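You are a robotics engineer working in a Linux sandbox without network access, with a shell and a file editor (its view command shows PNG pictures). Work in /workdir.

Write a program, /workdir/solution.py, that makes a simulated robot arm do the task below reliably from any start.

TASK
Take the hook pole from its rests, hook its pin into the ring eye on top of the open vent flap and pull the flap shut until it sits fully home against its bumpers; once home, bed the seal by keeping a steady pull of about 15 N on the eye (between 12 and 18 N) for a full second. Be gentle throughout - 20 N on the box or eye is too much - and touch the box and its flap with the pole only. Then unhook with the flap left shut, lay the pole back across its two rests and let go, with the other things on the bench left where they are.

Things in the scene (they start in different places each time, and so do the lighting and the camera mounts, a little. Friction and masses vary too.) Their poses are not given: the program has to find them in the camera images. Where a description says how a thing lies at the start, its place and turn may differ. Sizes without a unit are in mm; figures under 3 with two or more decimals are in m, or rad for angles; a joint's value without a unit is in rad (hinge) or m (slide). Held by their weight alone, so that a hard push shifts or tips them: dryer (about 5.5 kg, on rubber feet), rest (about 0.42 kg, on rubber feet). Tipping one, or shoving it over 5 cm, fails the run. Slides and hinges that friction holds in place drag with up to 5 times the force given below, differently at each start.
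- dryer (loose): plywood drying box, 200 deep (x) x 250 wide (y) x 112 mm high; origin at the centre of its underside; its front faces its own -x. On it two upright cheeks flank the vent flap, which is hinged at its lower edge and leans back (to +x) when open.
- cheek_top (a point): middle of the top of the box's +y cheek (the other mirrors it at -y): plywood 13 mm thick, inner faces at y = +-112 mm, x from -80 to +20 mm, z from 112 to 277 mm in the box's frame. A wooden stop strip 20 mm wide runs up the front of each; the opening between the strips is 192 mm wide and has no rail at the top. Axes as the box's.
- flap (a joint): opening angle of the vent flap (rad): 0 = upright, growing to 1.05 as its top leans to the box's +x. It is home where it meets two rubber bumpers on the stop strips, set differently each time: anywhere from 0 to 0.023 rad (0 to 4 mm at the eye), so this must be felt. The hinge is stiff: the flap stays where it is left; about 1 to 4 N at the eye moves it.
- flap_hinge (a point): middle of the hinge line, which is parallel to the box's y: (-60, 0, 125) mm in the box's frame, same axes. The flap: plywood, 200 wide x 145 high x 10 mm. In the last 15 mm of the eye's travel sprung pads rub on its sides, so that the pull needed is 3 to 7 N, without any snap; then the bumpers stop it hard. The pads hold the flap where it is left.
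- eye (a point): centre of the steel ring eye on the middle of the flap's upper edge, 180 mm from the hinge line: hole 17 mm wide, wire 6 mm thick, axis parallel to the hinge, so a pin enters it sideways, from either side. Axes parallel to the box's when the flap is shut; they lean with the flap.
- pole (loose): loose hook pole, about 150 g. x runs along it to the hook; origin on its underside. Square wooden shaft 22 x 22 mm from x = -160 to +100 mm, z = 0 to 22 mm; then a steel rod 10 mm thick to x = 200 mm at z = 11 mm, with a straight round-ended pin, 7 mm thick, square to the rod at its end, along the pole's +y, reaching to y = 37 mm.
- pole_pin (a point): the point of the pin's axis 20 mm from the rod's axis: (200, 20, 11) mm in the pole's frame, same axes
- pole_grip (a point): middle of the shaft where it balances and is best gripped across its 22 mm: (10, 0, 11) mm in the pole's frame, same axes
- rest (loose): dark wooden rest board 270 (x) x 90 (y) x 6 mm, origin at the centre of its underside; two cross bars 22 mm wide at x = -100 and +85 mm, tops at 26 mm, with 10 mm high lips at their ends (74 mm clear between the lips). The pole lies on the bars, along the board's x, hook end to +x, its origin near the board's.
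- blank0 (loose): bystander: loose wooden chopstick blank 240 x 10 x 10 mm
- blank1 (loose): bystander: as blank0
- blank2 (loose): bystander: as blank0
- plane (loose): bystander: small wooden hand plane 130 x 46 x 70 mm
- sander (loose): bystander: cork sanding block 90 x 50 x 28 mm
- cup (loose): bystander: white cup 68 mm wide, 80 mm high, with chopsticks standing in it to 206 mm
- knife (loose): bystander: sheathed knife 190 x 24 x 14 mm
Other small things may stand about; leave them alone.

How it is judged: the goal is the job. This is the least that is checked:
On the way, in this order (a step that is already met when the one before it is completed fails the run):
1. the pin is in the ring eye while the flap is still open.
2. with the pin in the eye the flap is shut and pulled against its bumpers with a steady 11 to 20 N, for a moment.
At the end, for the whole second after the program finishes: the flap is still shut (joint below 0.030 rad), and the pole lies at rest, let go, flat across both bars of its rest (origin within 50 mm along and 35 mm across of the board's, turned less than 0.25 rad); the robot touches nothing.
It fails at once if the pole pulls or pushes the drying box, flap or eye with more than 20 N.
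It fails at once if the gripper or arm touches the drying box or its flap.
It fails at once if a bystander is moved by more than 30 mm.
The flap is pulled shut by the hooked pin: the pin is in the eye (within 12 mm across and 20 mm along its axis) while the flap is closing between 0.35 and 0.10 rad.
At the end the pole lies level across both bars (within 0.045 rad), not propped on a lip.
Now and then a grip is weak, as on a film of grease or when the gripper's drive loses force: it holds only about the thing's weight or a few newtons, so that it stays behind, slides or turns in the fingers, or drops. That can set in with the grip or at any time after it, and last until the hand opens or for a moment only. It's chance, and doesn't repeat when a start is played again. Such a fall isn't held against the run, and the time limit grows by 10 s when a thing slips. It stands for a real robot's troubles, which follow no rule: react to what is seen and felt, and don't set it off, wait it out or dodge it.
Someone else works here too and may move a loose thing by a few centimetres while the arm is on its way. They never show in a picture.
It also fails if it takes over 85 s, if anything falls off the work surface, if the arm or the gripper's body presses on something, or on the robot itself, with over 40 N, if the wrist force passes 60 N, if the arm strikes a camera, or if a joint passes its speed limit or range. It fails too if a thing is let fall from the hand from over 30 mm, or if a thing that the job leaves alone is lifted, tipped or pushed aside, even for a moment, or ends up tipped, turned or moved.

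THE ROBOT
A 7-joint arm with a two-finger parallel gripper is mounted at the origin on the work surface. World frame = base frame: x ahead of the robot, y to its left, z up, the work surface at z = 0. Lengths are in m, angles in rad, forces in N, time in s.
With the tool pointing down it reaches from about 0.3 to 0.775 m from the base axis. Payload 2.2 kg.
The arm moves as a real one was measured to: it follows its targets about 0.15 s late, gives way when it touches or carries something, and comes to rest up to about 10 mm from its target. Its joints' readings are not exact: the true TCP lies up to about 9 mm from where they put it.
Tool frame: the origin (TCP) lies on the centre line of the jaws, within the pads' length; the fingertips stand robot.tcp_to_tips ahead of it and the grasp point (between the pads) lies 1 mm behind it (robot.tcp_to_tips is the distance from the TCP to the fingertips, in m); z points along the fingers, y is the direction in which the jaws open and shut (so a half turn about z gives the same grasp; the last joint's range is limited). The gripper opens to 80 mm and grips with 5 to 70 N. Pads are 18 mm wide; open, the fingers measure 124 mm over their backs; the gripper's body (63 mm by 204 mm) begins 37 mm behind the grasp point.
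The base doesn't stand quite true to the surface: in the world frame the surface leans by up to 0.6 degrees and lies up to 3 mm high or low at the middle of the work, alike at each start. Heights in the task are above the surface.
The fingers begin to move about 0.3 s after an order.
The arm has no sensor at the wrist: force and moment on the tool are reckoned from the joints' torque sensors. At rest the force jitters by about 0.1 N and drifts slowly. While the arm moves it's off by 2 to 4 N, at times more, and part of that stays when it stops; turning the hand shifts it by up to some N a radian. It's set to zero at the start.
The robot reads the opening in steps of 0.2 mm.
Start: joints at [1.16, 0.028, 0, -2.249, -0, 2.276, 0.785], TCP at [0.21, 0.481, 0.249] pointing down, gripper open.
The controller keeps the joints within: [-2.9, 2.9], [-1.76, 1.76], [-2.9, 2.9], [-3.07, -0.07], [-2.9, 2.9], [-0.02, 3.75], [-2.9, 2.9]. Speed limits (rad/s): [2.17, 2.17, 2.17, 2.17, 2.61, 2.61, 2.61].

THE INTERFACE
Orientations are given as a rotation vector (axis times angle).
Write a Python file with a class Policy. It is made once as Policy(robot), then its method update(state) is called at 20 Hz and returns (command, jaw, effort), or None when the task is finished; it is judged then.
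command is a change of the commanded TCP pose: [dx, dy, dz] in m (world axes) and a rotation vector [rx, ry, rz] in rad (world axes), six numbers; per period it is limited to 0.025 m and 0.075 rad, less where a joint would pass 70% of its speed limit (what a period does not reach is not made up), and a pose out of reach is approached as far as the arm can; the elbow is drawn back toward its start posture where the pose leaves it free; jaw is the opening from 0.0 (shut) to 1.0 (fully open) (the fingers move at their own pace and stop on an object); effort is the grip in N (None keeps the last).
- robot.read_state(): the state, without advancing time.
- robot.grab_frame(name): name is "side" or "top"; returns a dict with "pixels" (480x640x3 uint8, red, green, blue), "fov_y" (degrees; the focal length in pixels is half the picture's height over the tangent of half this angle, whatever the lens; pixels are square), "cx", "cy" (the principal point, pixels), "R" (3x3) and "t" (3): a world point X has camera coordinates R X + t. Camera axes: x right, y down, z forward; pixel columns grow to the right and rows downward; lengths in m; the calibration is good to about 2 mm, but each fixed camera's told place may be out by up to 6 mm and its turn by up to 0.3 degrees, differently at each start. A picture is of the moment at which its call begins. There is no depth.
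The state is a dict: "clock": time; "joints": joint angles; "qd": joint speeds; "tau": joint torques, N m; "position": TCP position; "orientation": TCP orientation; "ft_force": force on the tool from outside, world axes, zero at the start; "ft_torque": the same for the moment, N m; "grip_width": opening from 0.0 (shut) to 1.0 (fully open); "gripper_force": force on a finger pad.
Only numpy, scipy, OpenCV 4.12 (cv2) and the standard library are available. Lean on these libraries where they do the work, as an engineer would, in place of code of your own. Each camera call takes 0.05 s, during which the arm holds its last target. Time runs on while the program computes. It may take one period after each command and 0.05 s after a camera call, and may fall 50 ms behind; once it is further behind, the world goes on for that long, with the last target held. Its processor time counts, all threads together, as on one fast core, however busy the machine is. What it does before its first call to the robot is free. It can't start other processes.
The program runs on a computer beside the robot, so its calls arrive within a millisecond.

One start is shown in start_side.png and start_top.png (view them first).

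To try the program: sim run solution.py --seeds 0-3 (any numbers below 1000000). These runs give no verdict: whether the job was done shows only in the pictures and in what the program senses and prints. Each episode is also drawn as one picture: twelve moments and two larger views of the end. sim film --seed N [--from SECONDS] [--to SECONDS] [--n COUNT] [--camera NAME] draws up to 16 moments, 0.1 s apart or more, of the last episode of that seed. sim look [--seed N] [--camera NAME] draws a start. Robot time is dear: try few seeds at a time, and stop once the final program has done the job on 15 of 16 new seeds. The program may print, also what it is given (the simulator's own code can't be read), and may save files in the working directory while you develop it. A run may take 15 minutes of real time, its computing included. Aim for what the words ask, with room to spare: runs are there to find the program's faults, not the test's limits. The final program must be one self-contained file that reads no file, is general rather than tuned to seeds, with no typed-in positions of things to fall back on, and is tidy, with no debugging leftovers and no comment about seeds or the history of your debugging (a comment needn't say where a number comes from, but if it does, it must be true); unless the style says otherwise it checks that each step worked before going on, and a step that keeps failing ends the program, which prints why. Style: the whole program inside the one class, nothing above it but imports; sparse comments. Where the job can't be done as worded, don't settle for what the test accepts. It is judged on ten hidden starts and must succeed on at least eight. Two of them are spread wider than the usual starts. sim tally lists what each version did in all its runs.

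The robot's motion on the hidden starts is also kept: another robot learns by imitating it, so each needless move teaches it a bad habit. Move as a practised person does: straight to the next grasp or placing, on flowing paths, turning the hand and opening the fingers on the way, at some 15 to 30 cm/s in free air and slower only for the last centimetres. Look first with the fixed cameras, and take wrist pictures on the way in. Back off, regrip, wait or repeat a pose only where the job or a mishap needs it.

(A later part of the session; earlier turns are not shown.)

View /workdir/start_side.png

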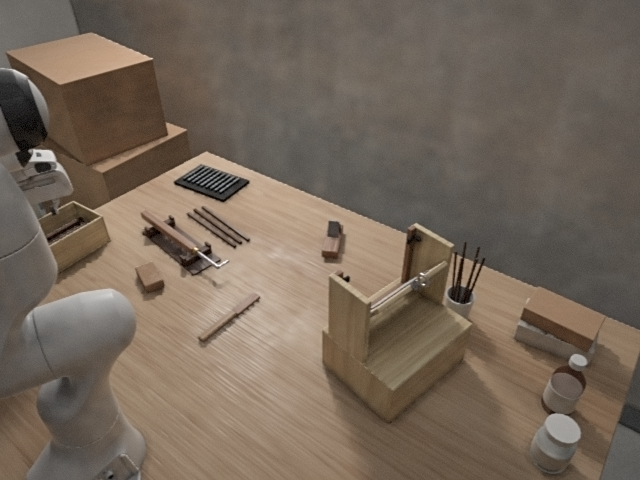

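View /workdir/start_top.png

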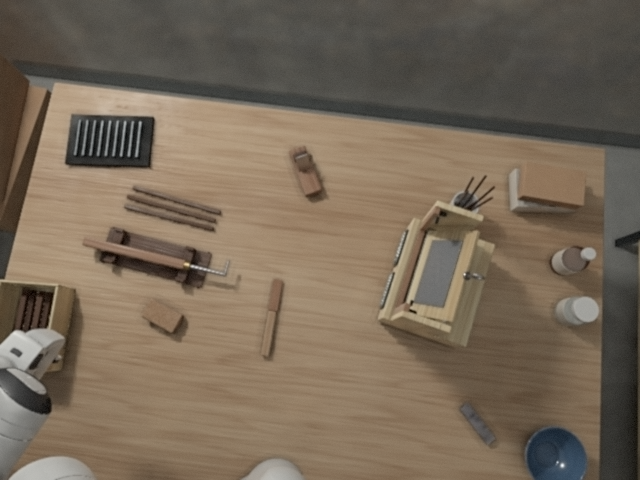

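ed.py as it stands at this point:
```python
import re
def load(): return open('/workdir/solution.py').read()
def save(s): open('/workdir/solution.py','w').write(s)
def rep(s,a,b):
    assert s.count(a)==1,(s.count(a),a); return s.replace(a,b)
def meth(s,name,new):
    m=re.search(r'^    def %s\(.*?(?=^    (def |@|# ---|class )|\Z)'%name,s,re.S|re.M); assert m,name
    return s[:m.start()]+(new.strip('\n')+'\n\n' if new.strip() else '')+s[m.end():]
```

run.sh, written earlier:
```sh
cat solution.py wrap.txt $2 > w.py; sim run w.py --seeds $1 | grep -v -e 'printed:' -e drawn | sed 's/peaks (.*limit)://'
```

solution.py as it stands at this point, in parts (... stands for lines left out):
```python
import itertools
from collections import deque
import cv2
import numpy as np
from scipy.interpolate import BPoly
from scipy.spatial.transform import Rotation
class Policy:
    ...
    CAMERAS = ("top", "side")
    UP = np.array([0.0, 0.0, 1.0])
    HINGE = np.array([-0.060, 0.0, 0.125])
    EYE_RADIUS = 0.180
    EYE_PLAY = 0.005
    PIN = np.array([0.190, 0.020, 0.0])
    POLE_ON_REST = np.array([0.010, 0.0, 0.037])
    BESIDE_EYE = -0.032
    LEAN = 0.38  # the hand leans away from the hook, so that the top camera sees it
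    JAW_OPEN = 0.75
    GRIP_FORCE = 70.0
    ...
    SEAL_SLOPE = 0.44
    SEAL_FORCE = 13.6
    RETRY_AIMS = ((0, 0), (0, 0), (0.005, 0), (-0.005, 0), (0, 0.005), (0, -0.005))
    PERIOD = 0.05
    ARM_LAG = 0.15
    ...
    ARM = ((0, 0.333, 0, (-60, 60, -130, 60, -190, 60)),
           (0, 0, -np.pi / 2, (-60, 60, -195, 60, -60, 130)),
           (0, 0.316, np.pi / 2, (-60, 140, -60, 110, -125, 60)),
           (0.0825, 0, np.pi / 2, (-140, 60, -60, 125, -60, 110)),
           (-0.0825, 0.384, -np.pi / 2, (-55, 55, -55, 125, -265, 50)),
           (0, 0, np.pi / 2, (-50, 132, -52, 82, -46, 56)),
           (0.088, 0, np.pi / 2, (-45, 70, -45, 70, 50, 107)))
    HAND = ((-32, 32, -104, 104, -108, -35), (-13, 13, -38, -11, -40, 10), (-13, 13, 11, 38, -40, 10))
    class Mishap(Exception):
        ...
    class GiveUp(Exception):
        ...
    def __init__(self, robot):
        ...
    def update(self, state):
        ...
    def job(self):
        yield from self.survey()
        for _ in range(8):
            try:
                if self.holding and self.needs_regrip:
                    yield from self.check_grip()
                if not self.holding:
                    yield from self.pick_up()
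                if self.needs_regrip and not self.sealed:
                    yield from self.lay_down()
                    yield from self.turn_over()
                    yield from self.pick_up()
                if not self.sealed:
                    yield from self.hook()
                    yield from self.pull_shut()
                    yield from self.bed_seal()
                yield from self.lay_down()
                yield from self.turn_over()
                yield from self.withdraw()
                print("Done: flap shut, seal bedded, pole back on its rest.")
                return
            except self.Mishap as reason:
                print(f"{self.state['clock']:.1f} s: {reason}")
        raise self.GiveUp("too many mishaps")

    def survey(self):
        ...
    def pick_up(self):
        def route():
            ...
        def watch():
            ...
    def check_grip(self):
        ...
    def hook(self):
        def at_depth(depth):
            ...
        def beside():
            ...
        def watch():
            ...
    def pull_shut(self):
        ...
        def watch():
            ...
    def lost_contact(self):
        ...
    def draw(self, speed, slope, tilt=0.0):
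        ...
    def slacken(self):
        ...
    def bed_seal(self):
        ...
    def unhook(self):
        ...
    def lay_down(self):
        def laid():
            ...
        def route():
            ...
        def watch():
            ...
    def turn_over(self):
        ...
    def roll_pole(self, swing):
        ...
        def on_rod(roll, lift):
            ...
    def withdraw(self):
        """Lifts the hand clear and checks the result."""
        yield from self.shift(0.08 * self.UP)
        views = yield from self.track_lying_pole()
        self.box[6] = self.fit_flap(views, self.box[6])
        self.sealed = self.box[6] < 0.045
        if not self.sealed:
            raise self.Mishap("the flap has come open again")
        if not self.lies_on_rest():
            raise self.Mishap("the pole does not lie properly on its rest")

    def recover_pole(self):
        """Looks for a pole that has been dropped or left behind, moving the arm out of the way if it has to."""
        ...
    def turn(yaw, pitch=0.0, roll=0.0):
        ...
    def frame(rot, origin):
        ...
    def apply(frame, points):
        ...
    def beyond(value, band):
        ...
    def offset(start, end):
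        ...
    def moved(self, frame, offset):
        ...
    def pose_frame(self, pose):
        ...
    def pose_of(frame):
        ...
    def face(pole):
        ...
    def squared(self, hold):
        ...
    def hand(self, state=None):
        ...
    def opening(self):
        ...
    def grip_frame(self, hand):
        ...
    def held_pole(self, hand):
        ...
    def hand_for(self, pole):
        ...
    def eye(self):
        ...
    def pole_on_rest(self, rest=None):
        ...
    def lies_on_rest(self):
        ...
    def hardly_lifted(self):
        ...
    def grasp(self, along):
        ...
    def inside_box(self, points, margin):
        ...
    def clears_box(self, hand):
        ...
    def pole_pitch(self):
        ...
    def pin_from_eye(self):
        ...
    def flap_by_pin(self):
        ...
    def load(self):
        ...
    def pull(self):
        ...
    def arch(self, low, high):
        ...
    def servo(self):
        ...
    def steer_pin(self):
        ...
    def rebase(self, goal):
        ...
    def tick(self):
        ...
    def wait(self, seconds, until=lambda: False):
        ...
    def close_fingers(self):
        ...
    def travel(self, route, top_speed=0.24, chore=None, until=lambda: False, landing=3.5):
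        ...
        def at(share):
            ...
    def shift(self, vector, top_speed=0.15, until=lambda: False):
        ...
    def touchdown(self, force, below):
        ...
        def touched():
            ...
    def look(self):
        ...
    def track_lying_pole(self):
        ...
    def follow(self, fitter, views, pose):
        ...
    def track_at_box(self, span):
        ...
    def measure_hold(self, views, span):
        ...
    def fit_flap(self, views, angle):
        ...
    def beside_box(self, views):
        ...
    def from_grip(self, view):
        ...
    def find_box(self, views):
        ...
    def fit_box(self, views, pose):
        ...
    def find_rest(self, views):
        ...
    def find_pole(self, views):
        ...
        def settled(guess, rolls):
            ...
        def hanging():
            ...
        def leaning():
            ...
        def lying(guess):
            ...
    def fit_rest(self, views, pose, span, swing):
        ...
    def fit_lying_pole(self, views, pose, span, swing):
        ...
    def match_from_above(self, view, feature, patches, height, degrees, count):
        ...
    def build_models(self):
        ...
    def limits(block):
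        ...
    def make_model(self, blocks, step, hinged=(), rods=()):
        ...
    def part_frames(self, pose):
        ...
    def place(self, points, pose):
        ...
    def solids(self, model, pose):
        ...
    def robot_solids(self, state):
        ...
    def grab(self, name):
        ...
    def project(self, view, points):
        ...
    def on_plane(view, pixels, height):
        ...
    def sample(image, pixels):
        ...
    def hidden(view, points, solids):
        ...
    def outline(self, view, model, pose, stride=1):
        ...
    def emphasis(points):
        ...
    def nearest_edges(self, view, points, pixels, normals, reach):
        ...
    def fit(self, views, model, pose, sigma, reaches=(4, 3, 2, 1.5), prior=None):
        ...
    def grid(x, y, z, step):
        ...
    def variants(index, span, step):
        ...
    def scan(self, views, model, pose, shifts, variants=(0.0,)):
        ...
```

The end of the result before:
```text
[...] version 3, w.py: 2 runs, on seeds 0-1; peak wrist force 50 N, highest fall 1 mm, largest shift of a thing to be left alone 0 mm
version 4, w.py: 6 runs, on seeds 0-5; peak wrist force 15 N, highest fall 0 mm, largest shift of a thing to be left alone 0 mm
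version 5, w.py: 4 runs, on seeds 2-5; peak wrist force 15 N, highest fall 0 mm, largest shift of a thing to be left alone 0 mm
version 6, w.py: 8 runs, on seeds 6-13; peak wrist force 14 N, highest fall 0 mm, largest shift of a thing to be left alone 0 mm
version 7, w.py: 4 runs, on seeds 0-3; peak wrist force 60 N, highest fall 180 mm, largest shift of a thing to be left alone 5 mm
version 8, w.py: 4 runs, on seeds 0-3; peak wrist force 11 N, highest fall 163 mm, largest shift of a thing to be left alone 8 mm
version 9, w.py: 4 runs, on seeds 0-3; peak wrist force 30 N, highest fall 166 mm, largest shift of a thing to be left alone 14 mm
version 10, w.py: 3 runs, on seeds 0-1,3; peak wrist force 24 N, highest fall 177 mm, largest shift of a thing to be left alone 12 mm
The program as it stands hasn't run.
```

```bash
cd /workdir && sed -n 745,822p solution.py; cat lg.py
```

```text
                                self.variants(3, 0.03, 0.03))[1] for roll in rolls]
            found = [self.fit(views, self.pole_model, start, sigma) for start in starts]
            return [f for f in found if not self.inside_box(self.place(self.pole_model["points"], f[0])[0], -0.005)]

        def hanging():
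            eye, poses = self.apply(self.pose_frame(self.box), self.eye()), []
            for yaw, pitch in itertools.product(self.box[3] + np.arange(-0.3, 0.31, 0.05), np.arange(-1.25, 0.1, 0.03)):
                poses.append(np.r_[eye - self.turn(yaw, pitch) @ self.PIN, yaw, pitch, 0, 0, self.box[7:]])
            return self.scan(views, self.pole_model, np.zeros(13), self.grid(0.004, 0.016, 0.004, 0.004), poses)[1]

        def leaning():
            sill, poses = self.apply(self.pose_frame(self.box), np.array([-0.088, 0.0, 0.142])), []
            for yaw, pitch in itertools.product(self.box[3] + np.arange(-0.4, 0.41, 0.05), np.arange(-0.9, -0.3, 0.04)):
                centre = sill - self.turn(yaw, pitch)[:, 0] * ((sill[2] - 0.025) / np.sin(-pitch) - 0.17)
                poses.append(np.r_[centre, yaw, pitch, 0, 0, self.box[7:]])
            return self.scan(views, self.pole_model, np.zeros(13), self.grid(0.024, 0.09, 0.006, 0.006), poses)[1]

        def lying(guess):
            ray = (top["lens"] - guess[:3]) / (top["lens"][2] - guess[2])
            leans = [np.r_[ray * (height - guess[2]), 0, pitch, np.zeros(8)] for height in np.arange(0.011, 0.17, 0.007)
                     for pitch in np.arange(-0.84, 0.85, 0.06) if 0.003 < height - 0.17 * abs(np.sin(pitch)) < 0.055]
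            return self.scan(views, self.pole_model, guess, self.grid(0.032, 0.004, 0, 0.004), leans)[1]

        top, fits = views[0], [self.fit_lying_pole(views, self.pole_on_rest(), 0.048, 0.3)]
        if fits[0][1] < 0.62:
            fits += settled(hanging(), (0,))
        if max(seen for _, seen in fits) < 0.62:
            fits += settled(leaning(), np.arange(4) * np.pi / 2)
        if max(seen for _, seen in fits) < 0.62:
            redness = np.clip(top["rgb"][..., 0] / (top["rgb"][..., 1] + 1), 1.0, 1.6)
            patches = [(-170, 90, -9, 9, 1), (-170, 90, 14, 28, -0.5), (-170, 90, -28, -14, -0.5),
                       (110, 190, -5, 5, -0.5), (110, 190, 9, 21, 0.25), (110, 190, -21, -9, 0.25)]
            for guess in self.match_from_above(top, redness, patches, 0.025, range(0, 360, 4), 6):
                if max(seen for _, seen in fits) < 0.62:
                    fits += settled(lying(guess), np.arange(4) * np.pi / 2)
        return max(fits, key=lambda f: f[1])

    def fit_rest(self, views, pose, span, swing):
        pose = np.r_[pose[:2], 0, pose[3], 0, 0, 0, self.box[7:]]
        pose = self.scan(views, self.rest_model, pose, self.grid(span, span, 0, 0.004), self.variants(3, swing, 0.04))[1]
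        return self.fit(views, self.rest_model, pose, np.r_[0.02, 0.02, 0.002, 0.1, 0, 0, 0, [0.002] * 6])

    def fit_lying_pole(self, views, pose, span, swing):
        pose = self.scan(views, self.pole_model, pose, self.grid(span, span, 0, 0.004), self.variants(3, swing, 0.03))[1]
        return self.fit(views, self.pole_model, pose, np.r_[0.02, 0.02, 0.002, 0.1, 0.005, 0, 0, [0.002] * 6])

    def match_from_above(self, view, feature, patches, height, degrees, count):
        """Best poses for a flat pattern of patches (x0, x1, y0, y1 in mm, weight) in the picture, seen square-on."""
        cell, half = 0.004, 50
        xs, ys = np.arange(-0.05, 1.05, cell), np.arange(-0.8, 0.85, cell)
        plan = np.stack([*np.meshgrid(xs, ys, indexing="ij"), np.full((len(xs), len(ys)), height)], axis=-1)
        flat = self.sample(feature, self.project(view, plan))
        ticks = np.arange(-half, half + 1) * cell * 1000
        grid = np.stack(np.meshgrid(ticks, ticks, indexing="ij"), axis=-1)
        matches = []
        for yaw in np.radians(degrees):
            x, y = np.moveaxis(grid @ self.turn(yaw)[:2, :2], -1, 0)
            pattern = np.zeros((*x.shape, flat.shape[2]), np.float32)
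            for x0, x1, y0, y1, weight in patches:
                inside = (x > x0) & (x < x1) & (y > y0) & (y < y1)
                pattern[inside] += np.float32(weight) / inside.sum()
            _, score, _, (j, i) = cv2.minMaxLoc(cv2.matchTemplate(flat, pattern, cv2.TM_CCORR))
            matches.append((score, np.r_[xs[i + half], ys[j + half], height, yaw, 0, 0, 0, self.box[7:]]))
        chosen = []
        for _, pose in sorted(matches, key=lambda m: -m[0]):
            if all(np.linalg.norm(pose[:2] - c[:2]) > 0.04 or np.cos(pose[3] - c[3]) < 0.9 for c in chosen):
                chosen.append(pose)
        return chosen[:count]

    # ---------------------------------------------------------------- edge models and their fitting

    def build_models(self):
        body = [(-100, 100, -125, 125, 0, 112), (-80, 20, 112, 125, 112, 277), (-80, 20, -125, -112, 112, 277),
                (-78, -68, 96, 112, 112, 277), (-78, -68, -112, -96, 112, 277)]
        flap = [(-5, 5, -100, 100, 5, 150), (-5.4, -5, -76, 76, 29, 122)]
        self.box_model = self.make_model(body, 0.007, hinged=flap)
        points = self.box_model["points"]
        self.flap_model = dict(self.box_model, points=points[points[:, 7] > 0])
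from dev import *; import sys
from solution import Policy as P
d=pickle.load(open('data/r%s.pkl'%sys.argv[1],'rb')); L=d['L']
f=lambda a,n=1:' '.join('%6.*f'%(n,x) for x in a)
if sys.argv[2]=='e':
    for t,tag,m,p,seen,k in d['E']:
        if t>0: print('%5.2f %-9s %-5s'%(t,tag,m),f(p[:3]*1e3),f(p[3:7],3),"%.2f"%seen,k)
    print('slow',[(round(l['clock'],1),l['tag'],int(l['cpu']*1e3)) for l in L if l['cpu']>.07]); sys.exit()
for l in L[::int(sys.argv[2])]:
    if len(sys.argv)>3 and l['tag'] not in sys.argv[3:]: continue
    Rb=P.turn(l['box'][3])
    print('%5.2f %-7.7s'%(l['clock'],l['tag']),f((l['position']-l['box'][:3])@Rb*1e3,0),'|e',f((l['position']-l['goal'][:3,3])@Rb*1e3),'|pin',f(l['pin']*1e3),'%.3f'%l['box'][6],'|F',f((l['ft_force']-l['zero'])@Rb),'%.1f %.0f'%(l['grip_width']*80,l['gripper_force']))
```

```bash
cd /workdir && cp solution.py with_roll.py && python3 - <<'E'
from ed import *
s=load()
s=meth(s,'turn_over','')
s=meth(s,'roll_pole','')
s=rep(s,"""                    yield from self.lay_down()
                    yield from self.turn_over()
                    yield from self.pick_up()
""","""                    yield from self.lay_down()
                    if self.face(self.pole):
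                        yield from self.shift(0.08 * self.UP)
                        raise self.GiveUp("the pole rolled over when it fell; it is back on its rest, but the flap is not sealed")
                    yield from self.pick_up()
""")
s=rep(s,"""                yield from self.turn_over()
                yield from self.withdraw()""","""                yield from self.withdraw()""")
s=rep(s,"""            raise self.Mishap("the pole does not lie properly on its rest")
""","""            raise self.Mishap("the pole does not lie properly on its rest")
        if self.face(self.pole):
            raise self.GiveUp("the flap is sealed and the pole is on its rest, but rolled over")
""")
save(s)
E
cat > inj2.txt <<'E'
    def inject(s,r):
        if r is None: return r
        if not hasattr(s,'when'):
            k=int(abs(s.F[0]['shot']['t'][0])*1e6); s.when={53733:-0.0,28913:1.5,8602:7.0,54464:11.0}.get(k,1.5); s.t0=None; s.over=False
        if s.holding and s.t0 is None: s.t0=s.state['clock']
        if s.t0 and r[1]>0: s.over=True
        if s.t0 and not s.over and s.state['clock']-s.t0>=s.when: return r[0],r[1],5.0
        return r
E
bash run.sh 0-3 inj2.txt
```

```text
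seed 0: ran (27.02 s, 0.77 s of it while the program computed)
   {'wrist_N': 14.71, 'joint_speed': 0.32}
    3.9 s: the grip has gone weak
    insert F 1.1; pull peak 11.1; th 0.84 yaw -0.11
    taut [-16.5  -7.5   3.3] -> [-13.4  -8.4   0.1]
    seal [13.4 -2.9  5.5] |14.8| wrist 14.3 pin [-4.8 -1.6  0.1] flap 0.020
    after [-0.3  0.2 -0.4]
    Done: flap shut, seal bedded, pole back on its rest.
    log 53733
seed 1: ran (31.27 s, 0.87 s of it while the program computed)
   {'wrist_N': 13.85, 'joint_speed': 0.57}
    5.6 s: the grip has gone weak
    taut [-243.4   15.4   27.6] -> [-243.4   15.4   27.6]
    insert F 1.6; pull peak 9.1; th 0.66 yaw 0.57
    taut [-5.2 -7.8  2.1] -> [-1.2 -5.4  0.6]
    seal [13.5  0.6  5.5] |14.6| wrist 14.1 pin [-4.4 -2.  -0.9] flap 0.017
    after [-1.5  2.   1. ]
    Done: flap shut, seal bedded, pole back on its rest.
    log 28913
seed 2: ran (39.33 s, 0.73 s of it while the program computed)
   {'wrist_N': 14.07, 'joint_speed': 0.37}
    11.2 s: the grip has gone weak
    taut [-7.9 -3.6  2.3] -> [-4.1 -5.1  1.4]
    taut [ 6.6 -5.3  1. ] -> [ 6.6 -5.3  1. ]
    after [-0.5  1.6 -0.7]
    insert F 1.6; pull peak 10.7; th 0.25 yaw -0.25
    taut [-6.8  3.7 -0.2] -> [-2.9  2.7  0.2]
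    seal [13.5  1.5  5.8] |14.7| wrist 14.2 pin [-5.9  1.5 -1.6] flap 0.010
    after [-1.  -0.1  0. ]
    Done: flap shut, seal bedded, pole back on its rest.
    log 8602
seed 3: ran (40.95 s, 0.8 s of it while the program computed)
   {'wrist_N': 14.55, 'joint_speed': 0.36}
    11.4 s: the flap is not following the pin
    taut [-4.8 -1.7  1.9] -> [-4.8 -1.7  1.9]
    after [-0.2  0.  -0.3]
    insert F 1.5; pull peak 8.4; th 0.10 yaw -0.26
    16.0 s: the grip has gone weak
    taut [-7.5  3.2  1.9] -> [-3.1  2.9  2.4]
    taut [5.2 0.9 5.1] -> [5.2 0.9 5.1]
    after [0.4 0.5 0.9]
    insert F 1.1; pull peak 7.0; th 0.01 yaw -0.26
    taut [-4.4  3.3 -1.3] -> [-0.   3.3 -1.3]
    seal [13.8  3.3  6.7] |15.7| wrist 15.1 pin [-5.   2.1 -0.9] flap 0.007
    after [-1.2  1.2  0.2]
    Done: flap shut, seal bedded, pole back on its rest.
    log 54464
4 run
```

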